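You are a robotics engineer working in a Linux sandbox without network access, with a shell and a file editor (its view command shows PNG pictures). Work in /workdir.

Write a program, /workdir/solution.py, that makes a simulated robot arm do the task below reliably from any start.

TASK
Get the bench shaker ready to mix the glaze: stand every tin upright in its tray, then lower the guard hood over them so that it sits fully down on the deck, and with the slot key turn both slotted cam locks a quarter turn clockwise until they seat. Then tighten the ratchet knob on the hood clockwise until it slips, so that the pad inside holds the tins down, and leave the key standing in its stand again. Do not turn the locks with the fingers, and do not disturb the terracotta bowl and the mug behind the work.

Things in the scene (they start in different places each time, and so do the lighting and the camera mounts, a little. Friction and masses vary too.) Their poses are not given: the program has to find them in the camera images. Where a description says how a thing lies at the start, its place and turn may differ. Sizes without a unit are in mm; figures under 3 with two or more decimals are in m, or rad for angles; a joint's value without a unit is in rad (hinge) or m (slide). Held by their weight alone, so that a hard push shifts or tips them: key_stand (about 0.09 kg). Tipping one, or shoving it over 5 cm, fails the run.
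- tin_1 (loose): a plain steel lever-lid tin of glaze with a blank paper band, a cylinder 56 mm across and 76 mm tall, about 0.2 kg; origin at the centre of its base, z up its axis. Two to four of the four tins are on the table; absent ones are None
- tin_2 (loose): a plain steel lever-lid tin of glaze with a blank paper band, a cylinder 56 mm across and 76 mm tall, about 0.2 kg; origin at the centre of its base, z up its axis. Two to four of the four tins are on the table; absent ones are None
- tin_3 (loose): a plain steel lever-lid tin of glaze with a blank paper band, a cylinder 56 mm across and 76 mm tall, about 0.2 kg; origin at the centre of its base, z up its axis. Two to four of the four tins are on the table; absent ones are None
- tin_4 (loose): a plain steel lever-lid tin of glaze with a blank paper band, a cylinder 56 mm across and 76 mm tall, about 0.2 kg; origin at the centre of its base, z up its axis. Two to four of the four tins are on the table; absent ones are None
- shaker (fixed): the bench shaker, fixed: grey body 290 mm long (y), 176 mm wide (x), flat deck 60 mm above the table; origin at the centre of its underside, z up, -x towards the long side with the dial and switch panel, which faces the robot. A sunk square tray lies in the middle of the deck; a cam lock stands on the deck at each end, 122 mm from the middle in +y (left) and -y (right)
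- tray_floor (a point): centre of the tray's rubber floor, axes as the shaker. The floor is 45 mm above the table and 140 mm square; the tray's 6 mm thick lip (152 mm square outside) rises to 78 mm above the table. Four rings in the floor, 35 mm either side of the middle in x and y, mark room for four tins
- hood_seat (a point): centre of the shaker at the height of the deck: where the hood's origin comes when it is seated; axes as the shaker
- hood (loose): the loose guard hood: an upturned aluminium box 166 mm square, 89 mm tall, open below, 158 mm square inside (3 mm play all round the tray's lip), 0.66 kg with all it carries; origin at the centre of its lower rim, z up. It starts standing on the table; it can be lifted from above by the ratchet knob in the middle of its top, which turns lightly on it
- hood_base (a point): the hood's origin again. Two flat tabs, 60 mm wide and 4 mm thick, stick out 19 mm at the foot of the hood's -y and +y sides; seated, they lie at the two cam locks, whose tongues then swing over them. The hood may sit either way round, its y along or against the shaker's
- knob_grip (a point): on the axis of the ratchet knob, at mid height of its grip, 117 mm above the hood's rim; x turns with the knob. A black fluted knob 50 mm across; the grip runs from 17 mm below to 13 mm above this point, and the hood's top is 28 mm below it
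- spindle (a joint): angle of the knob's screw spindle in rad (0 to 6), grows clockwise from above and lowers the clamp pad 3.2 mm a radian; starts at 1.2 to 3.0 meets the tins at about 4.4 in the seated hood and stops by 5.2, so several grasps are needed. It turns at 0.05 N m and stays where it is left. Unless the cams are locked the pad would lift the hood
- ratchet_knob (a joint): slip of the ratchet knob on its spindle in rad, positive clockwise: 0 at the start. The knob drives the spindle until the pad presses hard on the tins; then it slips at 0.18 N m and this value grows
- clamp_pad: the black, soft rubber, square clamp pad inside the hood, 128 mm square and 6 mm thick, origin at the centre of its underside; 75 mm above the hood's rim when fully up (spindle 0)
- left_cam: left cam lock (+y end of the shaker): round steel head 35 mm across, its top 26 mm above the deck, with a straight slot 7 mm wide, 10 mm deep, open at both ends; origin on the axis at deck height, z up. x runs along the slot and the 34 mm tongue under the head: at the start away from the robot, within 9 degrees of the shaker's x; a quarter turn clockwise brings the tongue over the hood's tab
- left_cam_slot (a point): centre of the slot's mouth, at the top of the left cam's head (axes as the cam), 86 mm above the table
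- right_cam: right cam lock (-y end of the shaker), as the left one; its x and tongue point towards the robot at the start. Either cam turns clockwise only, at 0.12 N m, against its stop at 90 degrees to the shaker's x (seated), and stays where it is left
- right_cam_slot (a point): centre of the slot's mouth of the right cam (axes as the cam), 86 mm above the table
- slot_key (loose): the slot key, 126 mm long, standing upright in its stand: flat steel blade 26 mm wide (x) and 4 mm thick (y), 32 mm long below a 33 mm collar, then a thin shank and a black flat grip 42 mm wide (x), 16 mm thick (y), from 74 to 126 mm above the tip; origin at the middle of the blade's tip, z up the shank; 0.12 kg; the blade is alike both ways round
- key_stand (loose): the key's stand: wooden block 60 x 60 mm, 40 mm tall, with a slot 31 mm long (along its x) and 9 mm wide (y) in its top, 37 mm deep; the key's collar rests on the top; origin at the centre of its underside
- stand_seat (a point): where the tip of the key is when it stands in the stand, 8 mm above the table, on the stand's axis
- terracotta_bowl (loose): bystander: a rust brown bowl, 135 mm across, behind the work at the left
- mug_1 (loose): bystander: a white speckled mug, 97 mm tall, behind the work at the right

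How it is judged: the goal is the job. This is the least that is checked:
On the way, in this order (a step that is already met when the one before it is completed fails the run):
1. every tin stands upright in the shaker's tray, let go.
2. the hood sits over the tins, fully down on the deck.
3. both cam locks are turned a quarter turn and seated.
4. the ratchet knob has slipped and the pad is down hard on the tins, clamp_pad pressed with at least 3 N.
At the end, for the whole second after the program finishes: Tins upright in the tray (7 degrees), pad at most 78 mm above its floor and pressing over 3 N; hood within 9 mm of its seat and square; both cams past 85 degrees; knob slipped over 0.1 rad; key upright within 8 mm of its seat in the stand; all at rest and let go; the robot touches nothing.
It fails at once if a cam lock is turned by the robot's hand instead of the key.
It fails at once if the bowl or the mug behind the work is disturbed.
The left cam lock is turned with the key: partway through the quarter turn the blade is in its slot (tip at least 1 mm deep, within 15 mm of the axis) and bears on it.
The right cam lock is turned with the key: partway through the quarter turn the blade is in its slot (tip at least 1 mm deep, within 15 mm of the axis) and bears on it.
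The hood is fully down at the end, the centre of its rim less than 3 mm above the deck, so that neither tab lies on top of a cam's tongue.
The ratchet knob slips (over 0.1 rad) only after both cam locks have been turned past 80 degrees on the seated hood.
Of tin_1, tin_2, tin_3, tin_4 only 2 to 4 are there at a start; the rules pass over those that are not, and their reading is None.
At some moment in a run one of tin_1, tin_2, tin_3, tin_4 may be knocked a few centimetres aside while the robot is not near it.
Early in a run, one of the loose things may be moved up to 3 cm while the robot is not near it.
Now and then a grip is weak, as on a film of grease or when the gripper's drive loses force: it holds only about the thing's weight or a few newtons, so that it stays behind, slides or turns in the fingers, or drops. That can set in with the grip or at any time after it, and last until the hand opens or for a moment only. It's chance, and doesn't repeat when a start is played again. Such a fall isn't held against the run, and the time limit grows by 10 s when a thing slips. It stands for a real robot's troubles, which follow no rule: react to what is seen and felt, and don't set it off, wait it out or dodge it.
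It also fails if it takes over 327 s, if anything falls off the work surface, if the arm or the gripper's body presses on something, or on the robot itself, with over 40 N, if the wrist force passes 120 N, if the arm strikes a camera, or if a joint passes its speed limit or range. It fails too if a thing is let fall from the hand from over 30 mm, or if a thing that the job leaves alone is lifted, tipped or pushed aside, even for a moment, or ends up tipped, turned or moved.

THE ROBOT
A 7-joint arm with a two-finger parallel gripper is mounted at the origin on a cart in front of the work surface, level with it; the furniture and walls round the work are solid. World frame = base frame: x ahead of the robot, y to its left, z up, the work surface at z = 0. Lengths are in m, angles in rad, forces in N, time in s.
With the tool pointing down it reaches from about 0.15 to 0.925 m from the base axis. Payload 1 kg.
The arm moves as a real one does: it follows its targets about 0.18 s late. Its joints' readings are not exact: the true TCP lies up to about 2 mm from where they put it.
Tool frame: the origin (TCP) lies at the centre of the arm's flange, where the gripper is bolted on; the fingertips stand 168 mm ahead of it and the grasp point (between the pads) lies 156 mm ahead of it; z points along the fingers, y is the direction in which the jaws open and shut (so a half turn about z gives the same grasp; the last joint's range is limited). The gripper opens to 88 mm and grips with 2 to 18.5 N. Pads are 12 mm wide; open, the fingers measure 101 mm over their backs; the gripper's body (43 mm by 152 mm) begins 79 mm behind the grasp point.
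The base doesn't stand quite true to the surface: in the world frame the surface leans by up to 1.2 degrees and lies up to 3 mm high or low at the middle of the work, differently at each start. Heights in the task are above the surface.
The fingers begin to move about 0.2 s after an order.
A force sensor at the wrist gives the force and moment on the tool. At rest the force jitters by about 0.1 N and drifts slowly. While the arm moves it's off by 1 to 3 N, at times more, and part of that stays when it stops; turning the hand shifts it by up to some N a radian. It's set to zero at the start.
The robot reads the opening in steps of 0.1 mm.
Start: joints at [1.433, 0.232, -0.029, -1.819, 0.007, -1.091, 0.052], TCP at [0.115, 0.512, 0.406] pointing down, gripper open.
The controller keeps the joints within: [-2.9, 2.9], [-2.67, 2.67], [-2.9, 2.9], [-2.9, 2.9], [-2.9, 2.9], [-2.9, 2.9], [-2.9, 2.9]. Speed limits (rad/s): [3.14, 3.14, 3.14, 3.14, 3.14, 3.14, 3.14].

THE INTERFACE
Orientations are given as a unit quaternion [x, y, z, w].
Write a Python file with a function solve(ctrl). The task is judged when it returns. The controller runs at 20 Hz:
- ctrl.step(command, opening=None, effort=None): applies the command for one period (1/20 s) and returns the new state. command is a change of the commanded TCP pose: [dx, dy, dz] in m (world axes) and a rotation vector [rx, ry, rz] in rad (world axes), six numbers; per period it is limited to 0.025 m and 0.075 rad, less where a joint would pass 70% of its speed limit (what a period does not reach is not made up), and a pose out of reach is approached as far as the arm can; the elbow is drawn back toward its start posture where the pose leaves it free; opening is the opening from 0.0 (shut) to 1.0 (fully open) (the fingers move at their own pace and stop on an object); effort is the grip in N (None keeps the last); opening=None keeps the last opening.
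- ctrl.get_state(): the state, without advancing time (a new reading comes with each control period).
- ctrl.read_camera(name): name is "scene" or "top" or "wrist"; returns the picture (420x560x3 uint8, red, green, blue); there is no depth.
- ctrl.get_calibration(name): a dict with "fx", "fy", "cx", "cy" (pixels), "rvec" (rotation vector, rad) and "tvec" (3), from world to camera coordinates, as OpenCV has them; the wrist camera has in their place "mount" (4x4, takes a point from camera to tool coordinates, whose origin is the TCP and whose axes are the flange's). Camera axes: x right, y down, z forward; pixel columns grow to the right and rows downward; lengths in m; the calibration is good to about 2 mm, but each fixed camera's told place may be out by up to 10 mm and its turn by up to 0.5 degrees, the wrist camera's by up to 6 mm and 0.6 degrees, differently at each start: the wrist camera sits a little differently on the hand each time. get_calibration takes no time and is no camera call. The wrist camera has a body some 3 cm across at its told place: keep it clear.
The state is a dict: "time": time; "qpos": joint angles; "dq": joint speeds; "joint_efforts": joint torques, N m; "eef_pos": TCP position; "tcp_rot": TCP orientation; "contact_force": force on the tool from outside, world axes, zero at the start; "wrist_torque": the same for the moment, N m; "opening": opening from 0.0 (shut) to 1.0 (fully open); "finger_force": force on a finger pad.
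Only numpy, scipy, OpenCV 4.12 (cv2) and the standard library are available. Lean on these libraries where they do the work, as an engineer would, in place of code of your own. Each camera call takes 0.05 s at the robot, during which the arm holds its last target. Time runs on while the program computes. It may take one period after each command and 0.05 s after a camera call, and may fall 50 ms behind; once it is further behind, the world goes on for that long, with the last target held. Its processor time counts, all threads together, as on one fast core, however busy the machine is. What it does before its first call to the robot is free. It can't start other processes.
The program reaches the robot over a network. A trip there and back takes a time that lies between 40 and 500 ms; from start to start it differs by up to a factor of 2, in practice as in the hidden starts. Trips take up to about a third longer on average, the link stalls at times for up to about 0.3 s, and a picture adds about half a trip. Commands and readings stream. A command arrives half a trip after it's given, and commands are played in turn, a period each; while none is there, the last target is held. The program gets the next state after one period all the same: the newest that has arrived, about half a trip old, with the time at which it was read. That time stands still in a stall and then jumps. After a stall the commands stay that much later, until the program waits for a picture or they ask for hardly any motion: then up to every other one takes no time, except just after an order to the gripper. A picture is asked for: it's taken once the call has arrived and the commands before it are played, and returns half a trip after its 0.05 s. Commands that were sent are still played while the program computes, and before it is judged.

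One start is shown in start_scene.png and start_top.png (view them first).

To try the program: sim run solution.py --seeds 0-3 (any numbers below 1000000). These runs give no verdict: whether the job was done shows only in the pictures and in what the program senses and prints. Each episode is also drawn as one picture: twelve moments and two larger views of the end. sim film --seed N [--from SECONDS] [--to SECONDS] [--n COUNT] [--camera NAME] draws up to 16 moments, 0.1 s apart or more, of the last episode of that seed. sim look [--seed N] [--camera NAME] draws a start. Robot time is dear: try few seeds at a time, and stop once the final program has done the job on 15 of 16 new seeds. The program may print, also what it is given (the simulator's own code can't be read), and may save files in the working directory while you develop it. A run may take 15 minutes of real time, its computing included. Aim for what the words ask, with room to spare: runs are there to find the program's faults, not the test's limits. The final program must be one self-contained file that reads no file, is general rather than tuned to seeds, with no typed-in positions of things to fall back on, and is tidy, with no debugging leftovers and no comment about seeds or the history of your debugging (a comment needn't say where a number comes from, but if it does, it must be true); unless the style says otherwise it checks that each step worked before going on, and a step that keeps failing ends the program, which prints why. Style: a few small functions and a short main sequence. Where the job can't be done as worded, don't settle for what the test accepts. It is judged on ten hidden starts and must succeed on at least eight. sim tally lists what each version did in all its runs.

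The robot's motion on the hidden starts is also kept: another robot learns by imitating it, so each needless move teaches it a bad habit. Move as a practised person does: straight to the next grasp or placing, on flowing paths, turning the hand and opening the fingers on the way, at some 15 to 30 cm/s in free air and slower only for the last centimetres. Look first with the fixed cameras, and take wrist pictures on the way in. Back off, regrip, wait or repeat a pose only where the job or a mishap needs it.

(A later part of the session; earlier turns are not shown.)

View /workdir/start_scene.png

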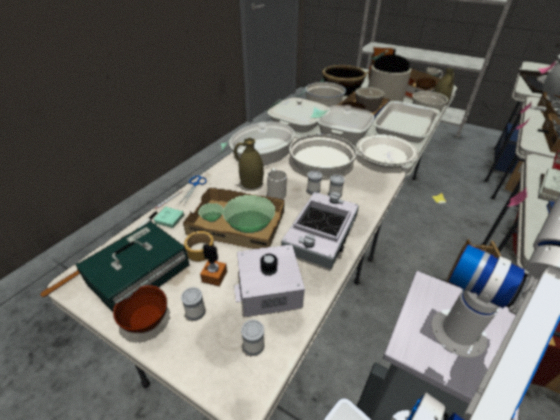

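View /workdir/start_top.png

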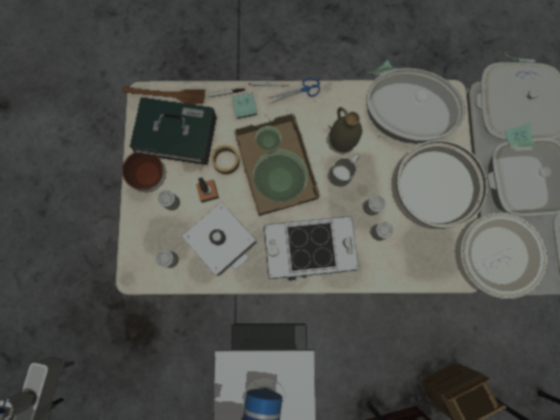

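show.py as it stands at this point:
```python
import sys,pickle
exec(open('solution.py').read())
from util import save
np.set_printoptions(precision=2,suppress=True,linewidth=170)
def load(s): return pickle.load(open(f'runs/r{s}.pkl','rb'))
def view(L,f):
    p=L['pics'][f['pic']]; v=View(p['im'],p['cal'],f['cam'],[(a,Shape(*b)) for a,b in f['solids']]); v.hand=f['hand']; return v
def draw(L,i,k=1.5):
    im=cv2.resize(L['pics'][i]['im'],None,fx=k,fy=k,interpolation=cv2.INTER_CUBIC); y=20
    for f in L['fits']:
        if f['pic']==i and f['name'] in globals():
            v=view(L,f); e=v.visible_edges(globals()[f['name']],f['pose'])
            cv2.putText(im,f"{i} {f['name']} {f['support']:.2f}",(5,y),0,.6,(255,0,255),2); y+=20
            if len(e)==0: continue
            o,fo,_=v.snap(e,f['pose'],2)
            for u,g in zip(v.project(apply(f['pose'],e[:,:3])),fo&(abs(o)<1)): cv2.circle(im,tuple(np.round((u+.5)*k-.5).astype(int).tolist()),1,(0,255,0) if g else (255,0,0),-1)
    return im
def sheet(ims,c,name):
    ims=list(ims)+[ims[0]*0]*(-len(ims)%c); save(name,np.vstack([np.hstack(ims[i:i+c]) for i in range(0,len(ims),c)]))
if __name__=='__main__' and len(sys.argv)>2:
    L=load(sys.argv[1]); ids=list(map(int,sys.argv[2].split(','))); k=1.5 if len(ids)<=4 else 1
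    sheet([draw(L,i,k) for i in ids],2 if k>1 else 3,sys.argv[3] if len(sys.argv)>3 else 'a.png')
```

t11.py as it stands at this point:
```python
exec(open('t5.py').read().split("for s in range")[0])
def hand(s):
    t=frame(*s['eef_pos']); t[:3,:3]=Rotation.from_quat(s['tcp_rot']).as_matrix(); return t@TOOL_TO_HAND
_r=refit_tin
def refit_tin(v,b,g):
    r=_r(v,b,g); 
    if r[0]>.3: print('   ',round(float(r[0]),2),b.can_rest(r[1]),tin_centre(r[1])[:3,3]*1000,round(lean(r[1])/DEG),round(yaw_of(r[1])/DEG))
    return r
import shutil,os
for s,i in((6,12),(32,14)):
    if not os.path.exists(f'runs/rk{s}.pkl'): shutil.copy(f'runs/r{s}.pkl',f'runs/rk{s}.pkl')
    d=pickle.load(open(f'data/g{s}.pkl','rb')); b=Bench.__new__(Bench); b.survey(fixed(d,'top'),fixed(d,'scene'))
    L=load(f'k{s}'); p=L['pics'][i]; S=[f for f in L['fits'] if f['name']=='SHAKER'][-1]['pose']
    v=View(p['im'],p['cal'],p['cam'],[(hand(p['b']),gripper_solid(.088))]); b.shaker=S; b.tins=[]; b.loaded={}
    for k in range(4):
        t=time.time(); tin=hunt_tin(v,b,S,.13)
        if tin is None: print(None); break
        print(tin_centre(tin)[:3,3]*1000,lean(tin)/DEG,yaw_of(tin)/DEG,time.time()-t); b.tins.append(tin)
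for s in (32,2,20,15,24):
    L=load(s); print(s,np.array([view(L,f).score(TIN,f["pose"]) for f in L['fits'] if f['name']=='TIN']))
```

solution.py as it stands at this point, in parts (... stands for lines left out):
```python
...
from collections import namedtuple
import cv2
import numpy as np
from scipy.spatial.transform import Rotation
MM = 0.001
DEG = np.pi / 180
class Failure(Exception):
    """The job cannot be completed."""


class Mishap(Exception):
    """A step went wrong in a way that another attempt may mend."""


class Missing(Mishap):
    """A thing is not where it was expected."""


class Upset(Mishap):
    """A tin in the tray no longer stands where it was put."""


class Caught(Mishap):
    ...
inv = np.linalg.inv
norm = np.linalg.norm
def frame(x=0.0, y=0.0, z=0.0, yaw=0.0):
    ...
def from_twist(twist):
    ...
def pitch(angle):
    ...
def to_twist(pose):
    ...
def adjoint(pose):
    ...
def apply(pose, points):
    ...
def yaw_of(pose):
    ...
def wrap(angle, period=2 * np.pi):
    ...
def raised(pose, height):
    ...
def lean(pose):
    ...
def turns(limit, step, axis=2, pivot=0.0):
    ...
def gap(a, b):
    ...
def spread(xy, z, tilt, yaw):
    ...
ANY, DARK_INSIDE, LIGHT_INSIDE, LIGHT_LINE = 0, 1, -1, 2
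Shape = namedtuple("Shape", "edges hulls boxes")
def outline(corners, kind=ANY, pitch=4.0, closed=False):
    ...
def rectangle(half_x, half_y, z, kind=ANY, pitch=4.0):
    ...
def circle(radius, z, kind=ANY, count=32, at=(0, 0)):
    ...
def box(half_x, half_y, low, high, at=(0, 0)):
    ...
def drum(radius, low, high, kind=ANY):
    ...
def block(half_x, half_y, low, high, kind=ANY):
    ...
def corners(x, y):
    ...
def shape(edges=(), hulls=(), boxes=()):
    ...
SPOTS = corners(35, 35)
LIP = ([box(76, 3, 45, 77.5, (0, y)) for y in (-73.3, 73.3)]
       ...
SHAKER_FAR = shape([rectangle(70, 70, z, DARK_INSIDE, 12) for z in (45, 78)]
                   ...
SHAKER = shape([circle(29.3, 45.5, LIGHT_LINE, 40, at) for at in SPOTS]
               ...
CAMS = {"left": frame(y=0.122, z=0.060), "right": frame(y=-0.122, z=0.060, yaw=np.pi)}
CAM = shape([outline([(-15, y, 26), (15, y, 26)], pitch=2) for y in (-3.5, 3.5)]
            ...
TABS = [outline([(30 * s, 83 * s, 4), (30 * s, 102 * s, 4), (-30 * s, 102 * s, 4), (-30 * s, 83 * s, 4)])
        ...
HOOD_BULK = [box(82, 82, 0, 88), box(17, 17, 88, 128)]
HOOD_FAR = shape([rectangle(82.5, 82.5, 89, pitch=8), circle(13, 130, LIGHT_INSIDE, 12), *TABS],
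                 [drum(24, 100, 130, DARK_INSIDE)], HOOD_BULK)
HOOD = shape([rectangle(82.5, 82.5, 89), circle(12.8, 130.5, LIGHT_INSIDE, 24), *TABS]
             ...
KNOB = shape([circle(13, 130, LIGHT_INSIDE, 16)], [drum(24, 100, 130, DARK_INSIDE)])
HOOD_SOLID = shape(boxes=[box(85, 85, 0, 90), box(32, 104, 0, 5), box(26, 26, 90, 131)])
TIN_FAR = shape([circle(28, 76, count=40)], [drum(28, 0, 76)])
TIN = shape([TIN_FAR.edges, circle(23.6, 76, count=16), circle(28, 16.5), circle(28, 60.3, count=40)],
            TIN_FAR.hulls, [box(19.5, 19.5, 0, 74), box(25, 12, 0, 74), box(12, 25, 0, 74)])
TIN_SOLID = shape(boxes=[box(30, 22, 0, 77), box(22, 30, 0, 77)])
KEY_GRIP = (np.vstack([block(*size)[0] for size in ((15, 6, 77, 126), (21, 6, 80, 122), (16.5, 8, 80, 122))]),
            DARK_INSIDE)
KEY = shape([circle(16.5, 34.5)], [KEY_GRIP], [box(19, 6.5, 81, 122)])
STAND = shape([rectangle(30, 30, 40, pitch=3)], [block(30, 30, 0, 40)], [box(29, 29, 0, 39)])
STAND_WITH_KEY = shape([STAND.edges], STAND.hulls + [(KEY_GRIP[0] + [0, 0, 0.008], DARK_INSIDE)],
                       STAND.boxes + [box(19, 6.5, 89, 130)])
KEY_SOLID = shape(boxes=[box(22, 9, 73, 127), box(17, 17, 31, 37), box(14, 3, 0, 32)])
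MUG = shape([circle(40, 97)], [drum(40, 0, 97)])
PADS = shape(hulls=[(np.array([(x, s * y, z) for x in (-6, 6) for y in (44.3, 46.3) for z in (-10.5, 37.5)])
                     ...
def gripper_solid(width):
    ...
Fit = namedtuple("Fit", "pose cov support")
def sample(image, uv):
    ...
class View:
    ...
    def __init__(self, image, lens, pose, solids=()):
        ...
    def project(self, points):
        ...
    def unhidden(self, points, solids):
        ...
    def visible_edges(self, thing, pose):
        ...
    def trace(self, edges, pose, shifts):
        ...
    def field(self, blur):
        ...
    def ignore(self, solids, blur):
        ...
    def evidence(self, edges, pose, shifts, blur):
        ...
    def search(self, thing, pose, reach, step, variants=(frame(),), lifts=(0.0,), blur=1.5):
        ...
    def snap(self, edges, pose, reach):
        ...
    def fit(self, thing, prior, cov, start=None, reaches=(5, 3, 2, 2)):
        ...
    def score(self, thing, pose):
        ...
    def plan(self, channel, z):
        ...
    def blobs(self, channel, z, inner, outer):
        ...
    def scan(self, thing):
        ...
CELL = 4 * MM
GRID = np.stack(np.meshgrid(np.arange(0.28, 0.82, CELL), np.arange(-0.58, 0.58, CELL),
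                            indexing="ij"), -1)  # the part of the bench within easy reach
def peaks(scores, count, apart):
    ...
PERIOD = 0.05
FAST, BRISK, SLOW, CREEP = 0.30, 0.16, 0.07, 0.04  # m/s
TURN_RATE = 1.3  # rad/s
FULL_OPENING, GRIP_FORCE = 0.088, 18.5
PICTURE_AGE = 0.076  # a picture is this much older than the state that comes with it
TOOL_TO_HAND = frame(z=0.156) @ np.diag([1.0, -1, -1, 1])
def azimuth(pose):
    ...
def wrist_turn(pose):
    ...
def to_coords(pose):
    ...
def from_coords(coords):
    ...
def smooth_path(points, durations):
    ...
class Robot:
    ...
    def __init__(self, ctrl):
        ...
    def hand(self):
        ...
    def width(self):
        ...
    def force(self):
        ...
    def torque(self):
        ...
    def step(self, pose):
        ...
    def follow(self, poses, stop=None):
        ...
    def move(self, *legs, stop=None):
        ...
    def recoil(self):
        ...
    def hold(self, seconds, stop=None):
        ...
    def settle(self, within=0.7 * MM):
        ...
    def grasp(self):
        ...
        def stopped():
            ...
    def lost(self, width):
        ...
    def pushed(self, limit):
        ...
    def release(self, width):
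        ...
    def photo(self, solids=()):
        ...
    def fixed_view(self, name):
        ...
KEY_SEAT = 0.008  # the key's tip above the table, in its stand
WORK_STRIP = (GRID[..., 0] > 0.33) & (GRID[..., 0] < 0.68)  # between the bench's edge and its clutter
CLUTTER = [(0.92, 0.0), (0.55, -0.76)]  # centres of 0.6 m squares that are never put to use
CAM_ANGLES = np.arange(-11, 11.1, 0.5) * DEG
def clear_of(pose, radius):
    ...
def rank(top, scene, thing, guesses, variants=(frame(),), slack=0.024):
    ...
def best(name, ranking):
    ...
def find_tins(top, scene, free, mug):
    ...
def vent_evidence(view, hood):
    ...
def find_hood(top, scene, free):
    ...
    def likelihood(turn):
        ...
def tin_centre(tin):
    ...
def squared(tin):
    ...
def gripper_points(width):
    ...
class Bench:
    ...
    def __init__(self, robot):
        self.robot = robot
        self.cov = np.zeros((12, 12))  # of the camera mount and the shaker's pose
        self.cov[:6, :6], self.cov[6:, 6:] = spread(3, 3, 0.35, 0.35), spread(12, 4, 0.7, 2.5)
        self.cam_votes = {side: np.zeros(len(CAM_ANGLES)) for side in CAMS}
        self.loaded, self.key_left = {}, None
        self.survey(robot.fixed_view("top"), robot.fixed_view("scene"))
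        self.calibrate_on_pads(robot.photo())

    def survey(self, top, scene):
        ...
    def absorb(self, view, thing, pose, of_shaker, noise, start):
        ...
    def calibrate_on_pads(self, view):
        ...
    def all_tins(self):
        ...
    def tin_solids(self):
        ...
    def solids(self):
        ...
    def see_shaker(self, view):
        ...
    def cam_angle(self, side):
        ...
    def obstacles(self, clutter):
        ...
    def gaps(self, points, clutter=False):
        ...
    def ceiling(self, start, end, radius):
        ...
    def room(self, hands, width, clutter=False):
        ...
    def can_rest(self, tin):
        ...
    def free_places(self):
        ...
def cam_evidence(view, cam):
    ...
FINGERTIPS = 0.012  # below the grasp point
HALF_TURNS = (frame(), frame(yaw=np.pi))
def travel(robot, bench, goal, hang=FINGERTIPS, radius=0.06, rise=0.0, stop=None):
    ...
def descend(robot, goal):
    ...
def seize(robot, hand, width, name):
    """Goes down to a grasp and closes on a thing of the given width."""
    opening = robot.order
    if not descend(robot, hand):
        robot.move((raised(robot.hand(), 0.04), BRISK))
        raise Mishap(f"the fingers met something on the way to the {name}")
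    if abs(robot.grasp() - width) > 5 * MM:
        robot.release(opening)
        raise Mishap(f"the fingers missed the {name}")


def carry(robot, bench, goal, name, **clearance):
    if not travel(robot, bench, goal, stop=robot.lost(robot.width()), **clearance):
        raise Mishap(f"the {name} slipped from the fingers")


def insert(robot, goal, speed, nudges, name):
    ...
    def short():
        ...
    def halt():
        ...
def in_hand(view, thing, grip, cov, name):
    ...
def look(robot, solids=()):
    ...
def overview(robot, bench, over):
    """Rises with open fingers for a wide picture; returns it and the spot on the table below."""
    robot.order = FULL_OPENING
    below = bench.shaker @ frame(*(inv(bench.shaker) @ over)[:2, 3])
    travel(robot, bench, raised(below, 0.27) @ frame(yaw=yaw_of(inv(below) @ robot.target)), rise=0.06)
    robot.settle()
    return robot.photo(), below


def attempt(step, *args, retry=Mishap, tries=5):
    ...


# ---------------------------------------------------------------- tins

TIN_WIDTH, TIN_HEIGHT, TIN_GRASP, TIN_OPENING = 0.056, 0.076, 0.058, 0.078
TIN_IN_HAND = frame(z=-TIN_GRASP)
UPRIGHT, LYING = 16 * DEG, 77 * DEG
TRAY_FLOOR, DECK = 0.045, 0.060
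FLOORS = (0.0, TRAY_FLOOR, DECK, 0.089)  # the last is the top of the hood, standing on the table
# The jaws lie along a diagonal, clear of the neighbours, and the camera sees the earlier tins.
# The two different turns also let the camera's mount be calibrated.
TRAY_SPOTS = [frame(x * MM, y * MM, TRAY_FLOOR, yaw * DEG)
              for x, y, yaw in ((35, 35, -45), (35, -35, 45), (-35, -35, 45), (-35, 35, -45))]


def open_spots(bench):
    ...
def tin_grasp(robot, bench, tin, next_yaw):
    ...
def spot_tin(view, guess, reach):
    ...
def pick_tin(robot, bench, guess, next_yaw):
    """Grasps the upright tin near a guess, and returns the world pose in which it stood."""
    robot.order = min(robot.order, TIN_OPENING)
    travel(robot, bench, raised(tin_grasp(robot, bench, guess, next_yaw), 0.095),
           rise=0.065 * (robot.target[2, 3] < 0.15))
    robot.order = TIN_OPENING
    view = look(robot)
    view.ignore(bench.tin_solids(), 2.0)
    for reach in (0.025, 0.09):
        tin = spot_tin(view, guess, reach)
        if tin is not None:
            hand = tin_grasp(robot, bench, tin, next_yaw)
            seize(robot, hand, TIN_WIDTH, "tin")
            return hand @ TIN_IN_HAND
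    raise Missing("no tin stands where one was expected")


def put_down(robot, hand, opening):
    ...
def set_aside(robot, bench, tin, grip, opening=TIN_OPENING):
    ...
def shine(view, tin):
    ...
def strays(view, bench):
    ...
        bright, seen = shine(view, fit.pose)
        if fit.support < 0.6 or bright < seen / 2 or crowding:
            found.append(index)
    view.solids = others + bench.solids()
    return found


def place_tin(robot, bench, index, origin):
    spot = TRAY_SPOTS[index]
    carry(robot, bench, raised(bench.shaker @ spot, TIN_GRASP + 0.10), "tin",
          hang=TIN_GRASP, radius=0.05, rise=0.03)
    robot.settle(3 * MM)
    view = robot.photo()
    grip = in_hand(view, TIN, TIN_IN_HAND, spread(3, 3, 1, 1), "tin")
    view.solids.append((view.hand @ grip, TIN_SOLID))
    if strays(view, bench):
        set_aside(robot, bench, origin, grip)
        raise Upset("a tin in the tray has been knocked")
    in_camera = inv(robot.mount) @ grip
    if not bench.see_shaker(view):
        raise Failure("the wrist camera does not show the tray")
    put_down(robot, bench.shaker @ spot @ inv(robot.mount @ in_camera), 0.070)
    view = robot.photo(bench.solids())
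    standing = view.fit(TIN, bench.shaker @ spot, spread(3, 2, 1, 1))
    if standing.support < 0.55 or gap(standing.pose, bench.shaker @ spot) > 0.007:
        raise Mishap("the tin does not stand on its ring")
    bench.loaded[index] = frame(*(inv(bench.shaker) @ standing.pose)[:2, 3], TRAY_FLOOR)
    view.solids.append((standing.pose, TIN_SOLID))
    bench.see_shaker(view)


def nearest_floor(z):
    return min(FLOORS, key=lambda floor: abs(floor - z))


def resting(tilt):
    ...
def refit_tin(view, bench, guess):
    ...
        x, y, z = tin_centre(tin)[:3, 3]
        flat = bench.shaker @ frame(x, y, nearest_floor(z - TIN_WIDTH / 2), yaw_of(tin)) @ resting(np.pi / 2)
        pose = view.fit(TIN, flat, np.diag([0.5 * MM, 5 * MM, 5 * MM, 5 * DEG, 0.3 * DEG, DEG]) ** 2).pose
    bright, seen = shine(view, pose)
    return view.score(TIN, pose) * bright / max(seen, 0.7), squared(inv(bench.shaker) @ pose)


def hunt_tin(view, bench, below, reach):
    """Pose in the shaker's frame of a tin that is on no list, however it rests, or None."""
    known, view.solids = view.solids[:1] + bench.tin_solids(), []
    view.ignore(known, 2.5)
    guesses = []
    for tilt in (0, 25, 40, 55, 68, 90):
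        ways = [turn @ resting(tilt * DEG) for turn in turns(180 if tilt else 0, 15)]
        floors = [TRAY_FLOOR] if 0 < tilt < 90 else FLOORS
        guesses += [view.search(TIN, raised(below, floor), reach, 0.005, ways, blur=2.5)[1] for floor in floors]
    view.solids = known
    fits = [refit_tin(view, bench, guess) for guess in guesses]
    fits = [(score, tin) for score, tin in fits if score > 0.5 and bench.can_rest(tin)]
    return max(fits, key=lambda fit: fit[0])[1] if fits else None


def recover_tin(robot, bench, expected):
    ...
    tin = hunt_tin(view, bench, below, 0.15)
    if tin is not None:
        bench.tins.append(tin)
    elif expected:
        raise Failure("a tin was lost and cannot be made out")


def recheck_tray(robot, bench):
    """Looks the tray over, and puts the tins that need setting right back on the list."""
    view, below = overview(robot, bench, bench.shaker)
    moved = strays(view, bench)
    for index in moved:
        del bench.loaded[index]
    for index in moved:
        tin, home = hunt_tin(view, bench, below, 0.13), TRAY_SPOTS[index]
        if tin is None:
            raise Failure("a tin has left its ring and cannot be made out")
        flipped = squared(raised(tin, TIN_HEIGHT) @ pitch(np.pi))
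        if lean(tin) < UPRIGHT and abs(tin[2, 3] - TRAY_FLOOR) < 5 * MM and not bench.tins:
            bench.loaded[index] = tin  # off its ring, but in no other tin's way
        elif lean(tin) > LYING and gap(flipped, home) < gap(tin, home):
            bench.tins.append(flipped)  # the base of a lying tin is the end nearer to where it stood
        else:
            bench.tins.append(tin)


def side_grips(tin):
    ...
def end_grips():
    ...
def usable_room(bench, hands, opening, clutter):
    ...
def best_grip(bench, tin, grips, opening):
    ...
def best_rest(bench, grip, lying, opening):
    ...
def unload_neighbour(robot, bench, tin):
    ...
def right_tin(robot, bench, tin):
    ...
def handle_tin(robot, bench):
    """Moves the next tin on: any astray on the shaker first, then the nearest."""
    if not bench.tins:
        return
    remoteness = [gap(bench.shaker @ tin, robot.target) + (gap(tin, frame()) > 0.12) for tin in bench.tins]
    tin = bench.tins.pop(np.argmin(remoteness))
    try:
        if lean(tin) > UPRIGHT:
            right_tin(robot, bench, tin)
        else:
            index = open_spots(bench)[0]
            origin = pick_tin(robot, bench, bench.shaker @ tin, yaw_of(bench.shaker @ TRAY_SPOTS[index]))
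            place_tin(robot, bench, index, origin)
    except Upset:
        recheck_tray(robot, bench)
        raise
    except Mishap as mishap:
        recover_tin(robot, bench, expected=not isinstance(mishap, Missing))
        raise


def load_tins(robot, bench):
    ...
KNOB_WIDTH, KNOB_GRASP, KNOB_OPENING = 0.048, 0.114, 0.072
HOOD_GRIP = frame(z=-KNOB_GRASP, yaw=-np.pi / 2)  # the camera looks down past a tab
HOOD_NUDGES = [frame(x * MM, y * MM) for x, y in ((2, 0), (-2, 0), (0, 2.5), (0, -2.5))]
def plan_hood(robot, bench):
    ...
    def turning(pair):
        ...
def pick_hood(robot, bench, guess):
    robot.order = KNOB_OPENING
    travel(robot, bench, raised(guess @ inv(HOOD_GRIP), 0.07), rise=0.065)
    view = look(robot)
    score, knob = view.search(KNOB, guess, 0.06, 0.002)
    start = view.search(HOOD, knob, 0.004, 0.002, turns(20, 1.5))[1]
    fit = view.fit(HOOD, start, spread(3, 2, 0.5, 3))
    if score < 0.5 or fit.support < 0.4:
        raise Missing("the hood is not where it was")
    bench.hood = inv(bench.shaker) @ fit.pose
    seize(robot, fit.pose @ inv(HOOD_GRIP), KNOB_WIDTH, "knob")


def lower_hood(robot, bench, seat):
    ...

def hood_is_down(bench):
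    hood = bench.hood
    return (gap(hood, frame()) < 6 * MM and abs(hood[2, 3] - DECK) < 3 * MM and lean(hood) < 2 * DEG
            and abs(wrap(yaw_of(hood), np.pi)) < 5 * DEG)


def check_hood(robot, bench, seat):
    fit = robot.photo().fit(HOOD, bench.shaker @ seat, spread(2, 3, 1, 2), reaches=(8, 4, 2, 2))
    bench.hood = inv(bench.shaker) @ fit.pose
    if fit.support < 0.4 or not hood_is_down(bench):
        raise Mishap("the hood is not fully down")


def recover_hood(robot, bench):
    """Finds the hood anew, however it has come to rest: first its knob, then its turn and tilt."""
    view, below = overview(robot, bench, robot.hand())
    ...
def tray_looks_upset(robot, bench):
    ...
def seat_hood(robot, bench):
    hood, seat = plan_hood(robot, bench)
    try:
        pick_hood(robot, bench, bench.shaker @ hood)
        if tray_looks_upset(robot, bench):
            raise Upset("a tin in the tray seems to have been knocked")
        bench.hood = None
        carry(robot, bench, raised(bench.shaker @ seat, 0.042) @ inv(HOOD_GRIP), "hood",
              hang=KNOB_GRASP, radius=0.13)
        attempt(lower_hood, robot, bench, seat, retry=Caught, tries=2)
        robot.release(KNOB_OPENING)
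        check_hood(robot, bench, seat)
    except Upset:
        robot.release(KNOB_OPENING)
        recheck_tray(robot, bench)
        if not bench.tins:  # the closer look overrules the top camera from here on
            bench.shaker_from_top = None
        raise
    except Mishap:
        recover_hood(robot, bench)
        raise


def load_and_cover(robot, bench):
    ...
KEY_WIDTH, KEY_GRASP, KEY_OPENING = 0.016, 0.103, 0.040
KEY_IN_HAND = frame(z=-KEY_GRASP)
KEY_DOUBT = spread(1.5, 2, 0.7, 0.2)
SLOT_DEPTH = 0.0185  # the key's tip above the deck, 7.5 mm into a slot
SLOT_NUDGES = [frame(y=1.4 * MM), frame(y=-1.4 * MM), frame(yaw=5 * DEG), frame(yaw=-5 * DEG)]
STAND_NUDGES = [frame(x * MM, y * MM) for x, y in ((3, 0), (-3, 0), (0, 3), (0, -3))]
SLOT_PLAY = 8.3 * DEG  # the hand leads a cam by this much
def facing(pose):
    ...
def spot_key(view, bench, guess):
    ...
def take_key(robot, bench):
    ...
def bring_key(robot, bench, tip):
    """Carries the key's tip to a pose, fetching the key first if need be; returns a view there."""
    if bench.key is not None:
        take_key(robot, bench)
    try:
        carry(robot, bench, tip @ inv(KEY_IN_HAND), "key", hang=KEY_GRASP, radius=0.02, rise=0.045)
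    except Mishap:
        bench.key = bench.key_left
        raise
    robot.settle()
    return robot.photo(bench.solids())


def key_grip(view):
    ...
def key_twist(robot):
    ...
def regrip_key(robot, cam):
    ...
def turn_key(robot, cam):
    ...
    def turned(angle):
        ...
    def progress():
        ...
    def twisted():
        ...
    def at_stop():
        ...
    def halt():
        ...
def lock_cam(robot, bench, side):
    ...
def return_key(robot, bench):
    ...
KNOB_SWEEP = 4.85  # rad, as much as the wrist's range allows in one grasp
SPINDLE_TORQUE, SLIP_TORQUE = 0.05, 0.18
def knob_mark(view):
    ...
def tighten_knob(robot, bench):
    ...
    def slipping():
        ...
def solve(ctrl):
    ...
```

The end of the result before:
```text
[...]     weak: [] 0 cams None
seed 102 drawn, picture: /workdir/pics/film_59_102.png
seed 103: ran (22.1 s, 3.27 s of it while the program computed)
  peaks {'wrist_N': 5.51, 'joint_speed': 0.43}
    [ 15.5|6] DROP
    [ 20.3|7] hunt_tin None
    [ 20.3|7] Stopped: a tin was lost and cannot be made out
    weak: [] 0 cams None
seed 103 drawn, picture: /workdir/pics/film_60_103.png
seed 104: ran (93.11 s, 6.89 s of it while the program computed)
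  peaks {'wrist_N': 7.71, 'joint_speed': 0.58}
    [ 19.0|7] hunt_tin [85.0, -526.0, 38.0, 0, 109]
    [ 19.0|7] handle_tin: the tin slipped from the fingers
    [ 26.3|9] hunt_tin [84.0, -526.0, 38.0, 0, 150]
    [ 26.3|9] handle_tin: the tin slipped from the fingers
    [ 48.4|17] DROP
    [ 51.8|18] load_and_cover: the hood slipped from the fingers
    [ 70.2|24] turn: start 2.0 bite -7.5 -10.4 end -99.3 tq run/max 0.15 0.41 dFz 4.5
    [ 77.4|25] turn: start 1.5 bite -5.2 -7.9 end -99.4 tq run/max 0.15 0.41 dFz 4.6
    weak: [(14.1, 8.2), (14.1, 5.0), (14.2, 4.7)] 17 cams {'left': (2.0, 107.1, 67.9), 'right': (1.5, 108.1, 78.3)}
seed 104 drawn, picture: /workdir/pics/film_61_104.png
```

```bash
cd /workdir && python3 - <<'E'
exec(open('show.py').read().split("if __name__")[0])
ims=[]
for s,i in((102,4),(103,7),(104,7),(104,18)):
    L=load(s); ims.append(cv2.resize(L['pics'][i]['im'],None,fx=1.4,fy=1.4))
sheet(ims,2,'a.png')
L=load(104)
for c,o,r in L['steps']:
    if 13.6<r['time']<15.6 or 20.4<r['time']<23: print(round(r['time'],2),round(o*88),round(r['opening']*88,1),round(r['finger_force'],1),round(r['eef_pos'][2]*1000-156),np.round(r['contact_force'],1))
E
```

View /workdir/a.png

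```text
13.61 0 78.0 0.0 54 [-1.3 -0.2 -0. ]
13.66 0 78.0 0.0 54 [-1.2 -0.3  0.2]
13.71 0 74.9 0.0 53 [-1.4 -0.2  0.1]
13.76 0 67.9 0.0 53 [-1.3 -0.2  0. ]
13.81 0 59.2 0.0 53 [-1.3 -0.2  0.1]
13.86 0 55.7 18.5 53 [-1.7  0.3  2.5]
13.91 0 55.7 18.5 53 [-1.8  0.7  3.7]
13.96 0 55.7 18.5 53 [-1.9  0.6  3.5]
14.01 0 55.7 18.5 53 [-1.8  0.4  3.2]
14.06 0 55.8 8.2 53 [-1.3 -0.3  0.9]
14.11 0 55.8 5.0 52 [-1.  -0.4  0.5]
14.16 0 55.8 4.7 52 [-1.3 -0.4 -0.4]
14.21 0 55.8 4.7 53 [-1.4 -0.1 -0.6]
14.26 0 55.8 4.6 55 [-1.1  0.  -0.6]
14.31 0 55.8 4.6 59 [-1.4  0.  -0.4]
14.36 0 55.8 4.6 64 [-1.8 -0.  -0.7]
14.41 0 55.8 4.6 73 [-0.   0.6 -1.2]
14.46 0 55.4 4.6 82 [-0.4  0.2 -0.2]
14.51 0 39.7 0.0 92 [-1.4 -1.2 -0.1]
14.56 88 21.0 0.0 103 [-0.7 -0.5  0.7]
14.61 88 7.4 0.0 114 [-1.2 -0.4  1. ]
14.66 88 2.7 0.0 124 [-2.5  0.   1.2]
14.71 88 0.9 0.0 132 [-2.7 -0.1  0.4]
14.76 88 0.4 0.0 137 [-1.5 -0.1 -0.1]
14.81 88 3.5 0.0 141 [-1.2  0.  -0.1]
14.86 88 10.6 0.0 146 [-1.1 -0.3  0.1]
14.91 88 19.3 0.0 152 [-1.3 -0.  -0.5]
14.96 88 28.3 0.0 160 [-2.  -0.1 -0.5]
15.01 88 37.5 0.0 170 [-2.   0.5 -0.4]
15.06 88 46.9 0.0 181 [-1.5 -0.  -0.3]
15.11 88 56.2 0.0 192 [-1.3 -0.8 -0.8]
15.16 88 65.5 0.0 205 [-1.1  0.2 -0.3]
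15.21 88 74.8 0.0 217 [-1.2 -0.5 -0.3]
15.26 88 83.0 0.0 230 [-1.1  0.9  0.3]
15.31 88 86.2 0.0 241 [-1.6 -0.5  0.1]
15.36 88 87.4 0.0 251 [-1.4 -0.1  0.1]
15.41 88 87.8 0.0 257 [-1.3  0.1  0.2]
15.46 88 87.9 0.0 261 [-1.2 -0.2  0.5]
15.51 88 87.9 0.0 263 [-1.  -0.5 -0.1]
15.56 88 87.9 0.0 264 [-1.1 -0.5  0.3]
20.45 78 78.0 0.0 140 [-1.1 -0.5  0.4]
20.5 78 78.0 0.0 134 [-0.8 -0.3  0.6]
20.55 78 78.0 0.0 128 [-1.1 -0.4  0.4]
20.6 78 78.0 0.0 120 [-1.2 -0.1 -0.1]
20.65 78 78.0 0.0 112 [-1.6 -0.4  0.3]
20.7 78 78.0 0.0 105 [-1.5 -0.9  0.7]
20.75 78 78.0 0.0 97 [-1.1 -0.1 -0.3]
20.8 78 78.0 0.0 90 [-1.1 -0.1 -0.5]
20.85 78 78.0 0.0 84 [-1.   0.6 -0.5]
20.9 78 78.0 0.0 78 [-1.7 -0.8 -0.2]
20.95 78 78.0 0.0 74 [-1.5 -0.2 -0.5]
21.0 78 78.0 0.0 70 [-0.9 -0.4 -0. ]
21.05 78 78.0 0.0 66 [-1.  -0.2  0.3]
21.1 78 78.0 0.0 62 [-1.3 -0.6  0.9]
21.15 78 78.0 0.0 60 [-1.2 -0.5  0.5]
21.2 78 78.0 0.0 57 [-1.4 -0.3 -0.1]
21.24 0 78.0 0.0 56 [-1.2 -0.4 -0. ]
21.24 0 78.0 0.0 56 [-1.2 -0.4 -0. ]
21.24 0 78.0 0.0 56 [-1.2 -0.4 -0. ]
21.4 0 78.0 0.0 53 [-1.3 -0.2  0.1]
21.45 0 78.0 0.0 53 [-1.3 -0.3  0. ]
21.5 0 74.9 0.0 53 [-1.5 -0.3 -0. ]
21.55 0 67.9 0.0 53 [-1.4 -0.3  0.1]
21.6 0 59.2 0.0 53 [-1.4 -0.4  0.1]
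21.65 0 55.7 18.5 53 [-1.4 -0.4  0.5]
21.7 0 55.7 18.5 53 [-1.6 -0.2  0.9]
21.75 0 55.7 18.5 53 [-1.8 -0.   1.3]
21.8 0 55.7 18.5 53 [-1.8  0.   2.1]
21.85 0 55.8 6.7 53 [-1.4 -0.4  0.6]
21.9 0 55.8 5.4 53 [-1.2 -0.6  0.6]
21.95 0 55.8 5.3 53 [-1.2 -0.6  0.7]
22.0 0 55.8 5.3 53 [-1.4 -0.5  0.7]
22.05 0 55.8 5.3 53 [-1.  -1.  -0.3]
22.1 0 55.8 5.3 54 [-1.  -0.7 -0.9]
22.15 0 55.8 5.3 56 [-1.2 -0.5 -0.7]
22.2 0 55.8 5.3 62 [-0.6 -0.3  0.2]
22.25 0 55.8 5.3 70 [-0.7  0.3 -1. ]
22.3 0 55.5 5.3 79 [-1.   0.4 -0.9]
22.35 0 44.5 0.0 89 [-1.3  0.1  0.1]
22.4 88 25.8 0.0 100 [-1.6  0.4  0.7]
22.45 88 9.7 0.0 111 [-1.9  0.1  0.4]
22.5 88 3.5 0.0 122 [-1.4 -0.5 -0.9]
22.55 88 1.2 0.0 132 [-1.8 -1.2 -0.1]
22.6 88 0.5 0.0 140 [-1.9 -0.1  0.1]
22.65 88 0.4 0.0 146 [-0.8 -0.6  0.3]
22.7 88 2.5 0.0 151 [-1.2 -0.5  0.2]
22.75 88 9.3 0.0 155 [-1.8 -0.6 -0.9]
22.8 88 17.7 0.0 161 [-1.4 -0.3 -0.1]
22.85 88 26.7 0.0 169 [-2.1 -0.1  0. ]
22.9 88 36.0 0.0 179 [-1.8 -0.9  0.1]
22.95 88 45.3 0.0 189 [-1.6 -0.4  0.5]
```

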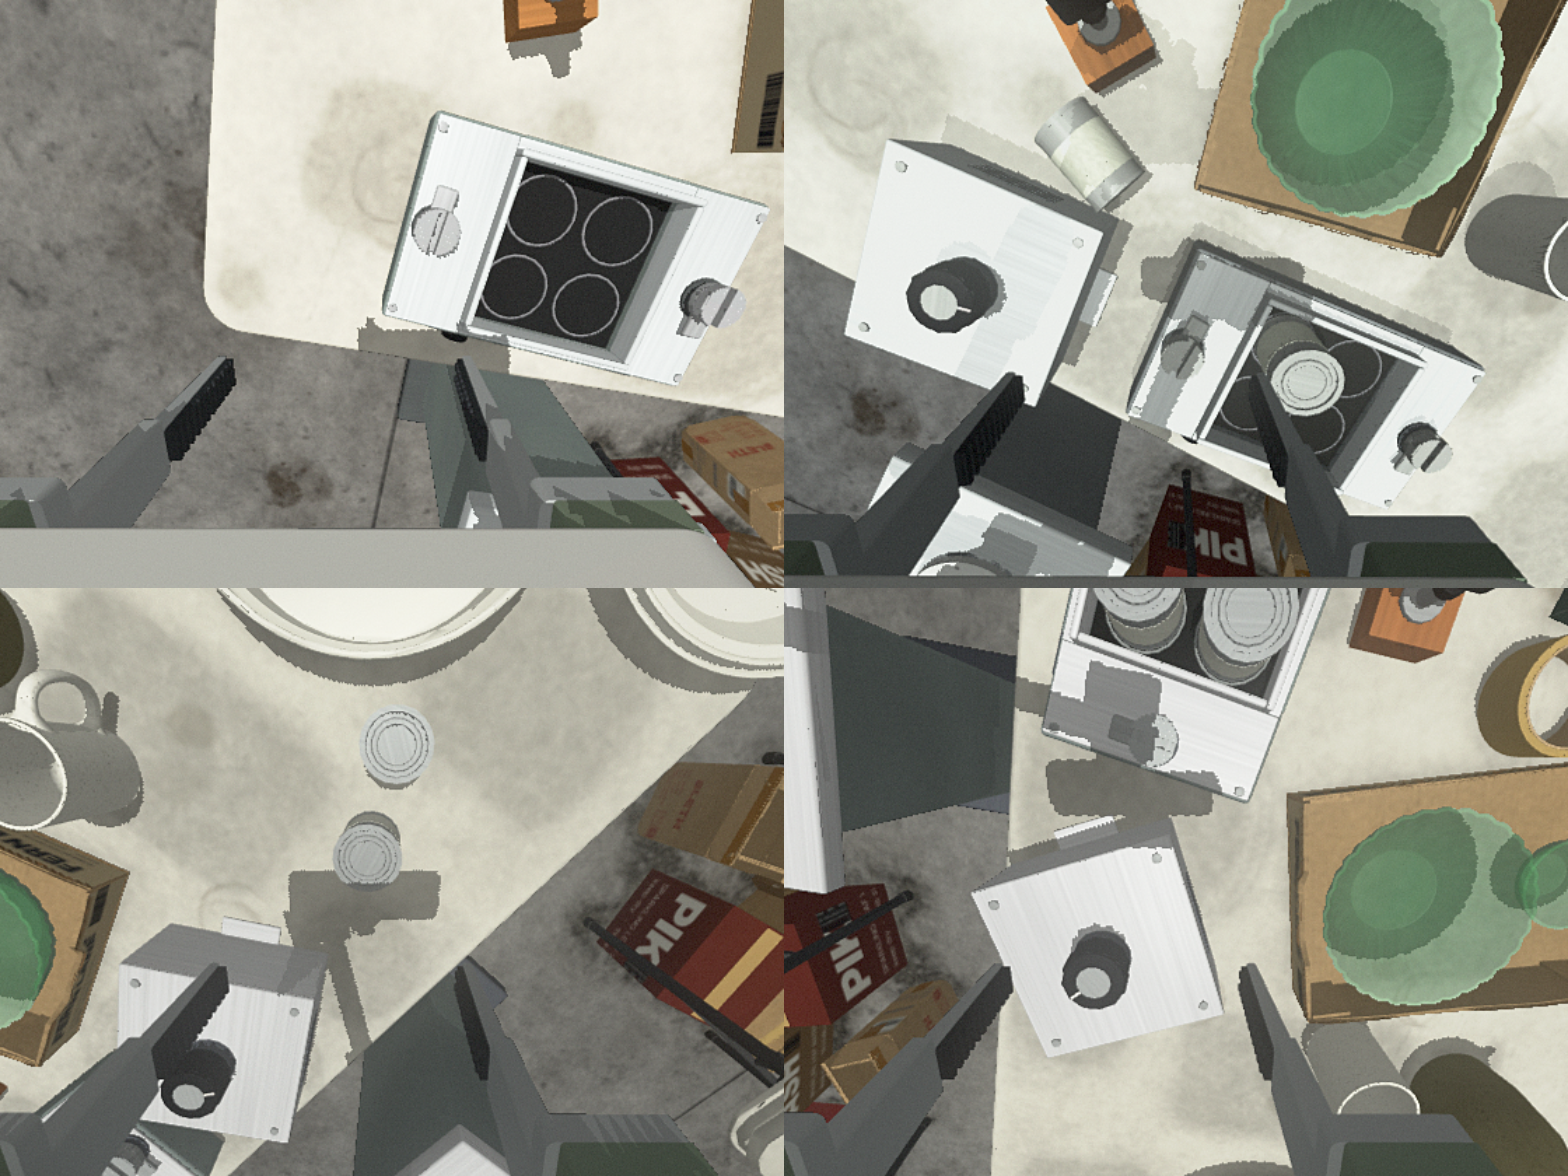

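```bash
cd /workdir && sim film --seed 102 --from 4.8 --to 8 --n 12 --camera top
```

```text
picture: /workdir/pics/part_3_102.png
```

View /workdir/pics/part_3_102.png

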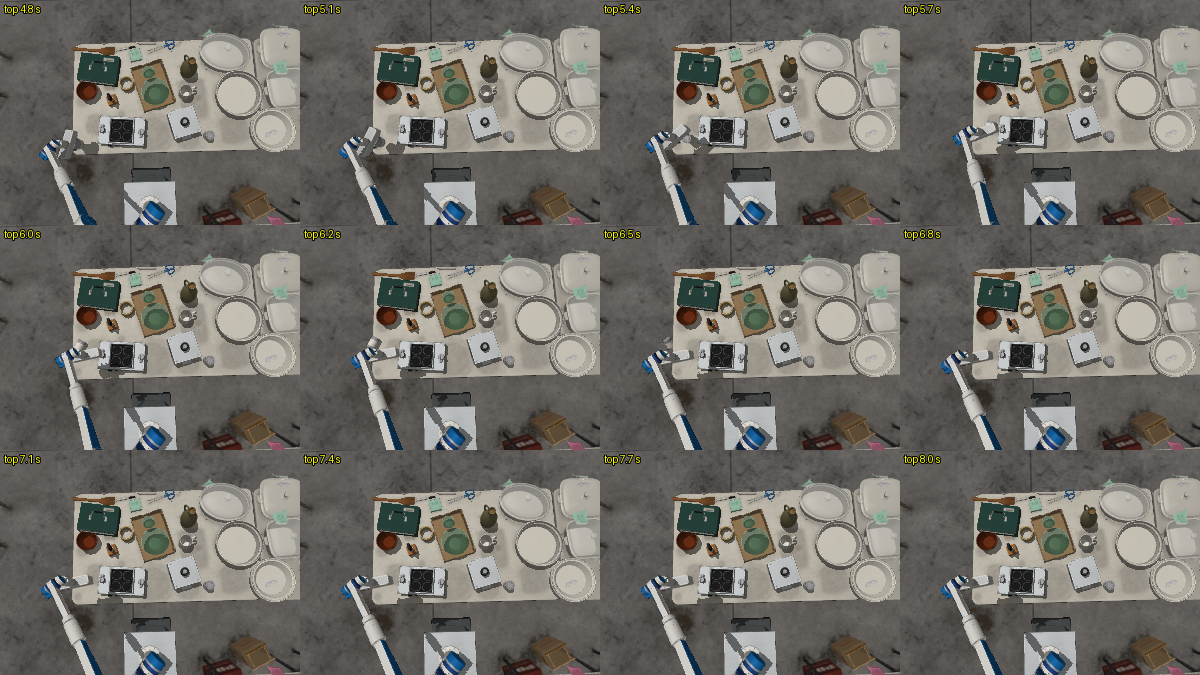

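```bash
cd /workdir && python3 - <<'E'
p=open('p0.py').read()
p=p.replace('''class Missing(Mishap):
    """A thing is not where it was expected."""
''','''class LeftBehind(Mishap):
    """A grasped thing did not come along, and still stands where it stood."""
''')
open('p0.py','w').write(p)
p=open('p3.py').read()
p=p.replace("self.loaded, self.key_left = {}, None","self.loaded, self.tins_handled, self.key_left = {}, 0, None")
open('p3.py','w').write(p)
p=open('p4.py').read()
p=p.replace('raise Missing(','raise Mishap(')
p=p.replace('''    if not travel(robot, bench, goal, stop=robot.lost(robot.width()), **clearance):
        raise Mishap(f"the {name} slipped from the fingers")''','''    start = robot.hand()
    if not travel(robot, bench, goal, stop=robot.lost(robot.width()), **clearance):
        early = gap(start, robot.hand()) < 0.02 and (inv(start) @ robot.hand())[2, 3] < 0.06
        raise (LeftBehind if early else Mishap)(f"the {name} slipped from the fingers")''')
a=p.index('def hunt_tin'); b=p.index('def recheck_tray')
p=p[:a]+'''def hunt_tin(view, bench, places=()):
    """Pose in the shaker's frame of an unlisted tin, on the shaker or round other level places, or None."""
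    known, view.solids = view.solids[:1] + bench.tin_solids(), []
    view.ignore(known, 2.5)
    tray, decks = raised(bench.shaker, TRAY_FLOOR), [bench.shaker @ cam for cam in CAMS.values()]
    cases = [(tray, tilt) for tilt in (25, 40, 55, 68)]
    cases += [(place, tilt) for place in (tray, *decks, *places) for tilt in (0, 90)]
    guesses = []
    for place, tilt in cases:
        ways = [turn @ resting(tilt * DEG) for turn in turns(180 if tilt else 0, 15)]
        guesses.append(view.search(TIN, place, 0.085, 0.005, ways, blur=2.5))
    view.solids = known
    fits = [refit_tin(view, bench, guess) for _, guess in sorted(guesses, key=lambda pair: -pair[0])[:14]]
    fits = [(score, tin) for score, tin in fits if score > 0.5 and bench.can_rest(tin)]
    return max(fits, key=lambda fit: fit[0])[1] if fits else None


def recover_tin(robot, bench):
    """Looks round for a tin that has gone astray, and puts it back on the list."""
    view, below = overview(robot, bench, robot.hand())
    table = [below @ frame(x, y) for x in (-0.12, 0, 0.12) for y in (-0.18, -0.06, 0.06, 0.18)]
    tin = hunt_tin(view, bench, table + [raised(bench.shaker @ bench.hood, HOOD_TOP)])
    if tin is not None:
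        bench.tins.append(tin)
    elif bench.tins_handled > len(bench.loaded):
        raise Failure("a tin was lost and cannot be made out")


'''+p[b:]
p=p.replace('''    view, below = overview(robot, bench, bench.shaker)
    moved''','''    view = overview(robot, bench, bench.shaker)[0]
    moved''').replace('hunt_tin(view, bench, below, 0.13)','hunt_tin(view, bench)')
p=p.replace('''TRAY_FLOOR, DECK = 0.045, 0.060
FLOORS = (0.0, TRAY_FLOOR, DECK, 0.089)  # the last is the top of the hood, standing on the table
''','''TRAY_FLOOR, DECK, HOOD_TOP = 0.045, 0.060, 0.089
''').replace('min(FLOORS, key','min((0.0, TRAY_FLOOR, DECK, HOOD_TOP), key')
p=p.replace('''    below = bench.shaker @ frame(*(inv(bench.shaker) @ over)[:2, 3])
    travel(robot, bench, raised(below, 0.27) @ frame(yaw=yaw_of(inv(below) @ robot.target)), rise=0.06)''','''    x, y = (inv(bench.shaker) @ over)[:2, 3]
    below = bench.shaker @ frame(x, y, yaw=yaw_of(inv(bench.shaker) @ robot.target))
    travel(robot, bench, raised(below, 0.27), rise=0.06)''')
p=p.replace('''            place_tin(robot, bench, index, origin)
    except Upset:''','''            tin, bench.tins_handled = inv(bench.shaker) @ origin, len(bench.loaded) + 1
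            place_tin(robot, bench, index, origin)
    except LeftBehind:
        robot.order = TIN_OPENING
        bench.tins.append(tin)
        raise
    except Upset:''')
p=p.replace('''    except Mishap as mishap:
        recover_tin(robot, bench, expected=not isinstance(mishap, Missing))''','''    except Mishap:
        recover_tin(robot, bench)''')
p=p.replace('''        bench.hood = None
        carry''','''        hood, bench.hood = bench.hood, None
        carry''').replace('''        check_hood(robot, bench, seat)
    except Upset:''','''        check_hood(robot, bench, seat)
    except LeftBehind:
        bench.hood = hood
        raise
    except Upset:''')
open('p4.py','w').write(p)
E
cat p0.py p1.py p2.py p3.py p4.py > solution.py
sed -i 's/hunt_tin(v,b,S,.13)/hunt_tin(v,b)/' t11.py; python3 t11.py | grep -v '^    ' | head -8
cat > t16.py <<'E'
exec(open('t11.py').read().split("import shutil")[0])
def fx(p): c=p['cal']; return View(p['im'],c,inv(from_twist(np.r_[c['tvec'],c['rvec']])))
for s,i in((103,7),(102,4)):
    L=load(s); b=Bench.__new__(Bench); b.survey(fx(L['pics'][0]),fx(L['pics'][1])); p=L['pics'][i]
    h=hand(p['b']); v=View(p['im'],p['cal'],p['cam'],[(h,gripper_solid(.088))]); b.tins=[]; b.loaded={0:TRAY_SPOTS[0]} if s==103 else {}
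    if s==103:
        S=[f for f in L['fits'] if f['name']=='SHAKER'][-1]['pose']; b.shaker=S
    below=raised(h,-.27); t=time.time()
    print(hunt_tin(v,b,[below @ frame(x, y) for x in (-0.12, 0, 0.12) for y in (-0.18, -0.06, 0.06, 0.18)]),time.time()-t)
E
python3 t16.py
```

```text
[ 43.79 -37.84  87.59] 53.49549787104453 -63.920451970576735 1.1510024070739746
[-35.72 -43.03  87.57] 53.98974104098861 -157.06041639058586 1.1794896125793457
[-1.85 26.57 73.05] 90.05020846392833 -169.63999748651077 1.1452147960662842
None
[ 34.66 -33.68  82.71] 0.2809666237504292 -63.70219542478003 1.119055986404419
[-8.65 39.8  82.48] 0.10668005928710098 178.93647200565613 1.1946122646331787
[-34.57 -34.41  82.78] 0.19547121472060988 95.60476098083579 1.15162992477417
None
    0.76 False [-27.2  320.12  56.13] 16 -39
    0.47 False [-40.95 332.    41.33] 70 -46
    0.37 False [-66.79 186.9   28.22] 90 90
    0.47 True [115.74 236.61  37.99] 0 -60
    0.35 True [-21.63 180.05  88.39] 90 90
    0.76 False [-25.6  318.66  58.91] 16 -35
    0.42 False [108.97 251.9   27.5 ] 91 -27
    0.44 True [ 48.34 -13.53 106.17] 39 74
    0.32 False [126.24  19.37  28.01] 90 22
    0.64 True [-39.49  43.55  89.66] 57 171
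    0.42 False [108.97 251.9   27.5 ] 91 -27
    0.4 False [ 55.94 111.12  28.13] 90 90
    0.43 True [194.72  12.99  28.27] 90 -173
[[-0.53 -0.15 -0.83 -0.01]
 [ 0.08 -0.99  0.13  0.04]
 [-0.84  0.    0.54  0.07]
 [ 0.    0.    0.    1.  ]] 2.6301138401031494
    0.33 True [-41.64 -24.22  84.4 ] 55 -91
    0.4 False [53.74 91.4  27.64] 90 89
    0.47 False [-72.49 100.6   27.97] 90 90
None 2.4903080463409424
```

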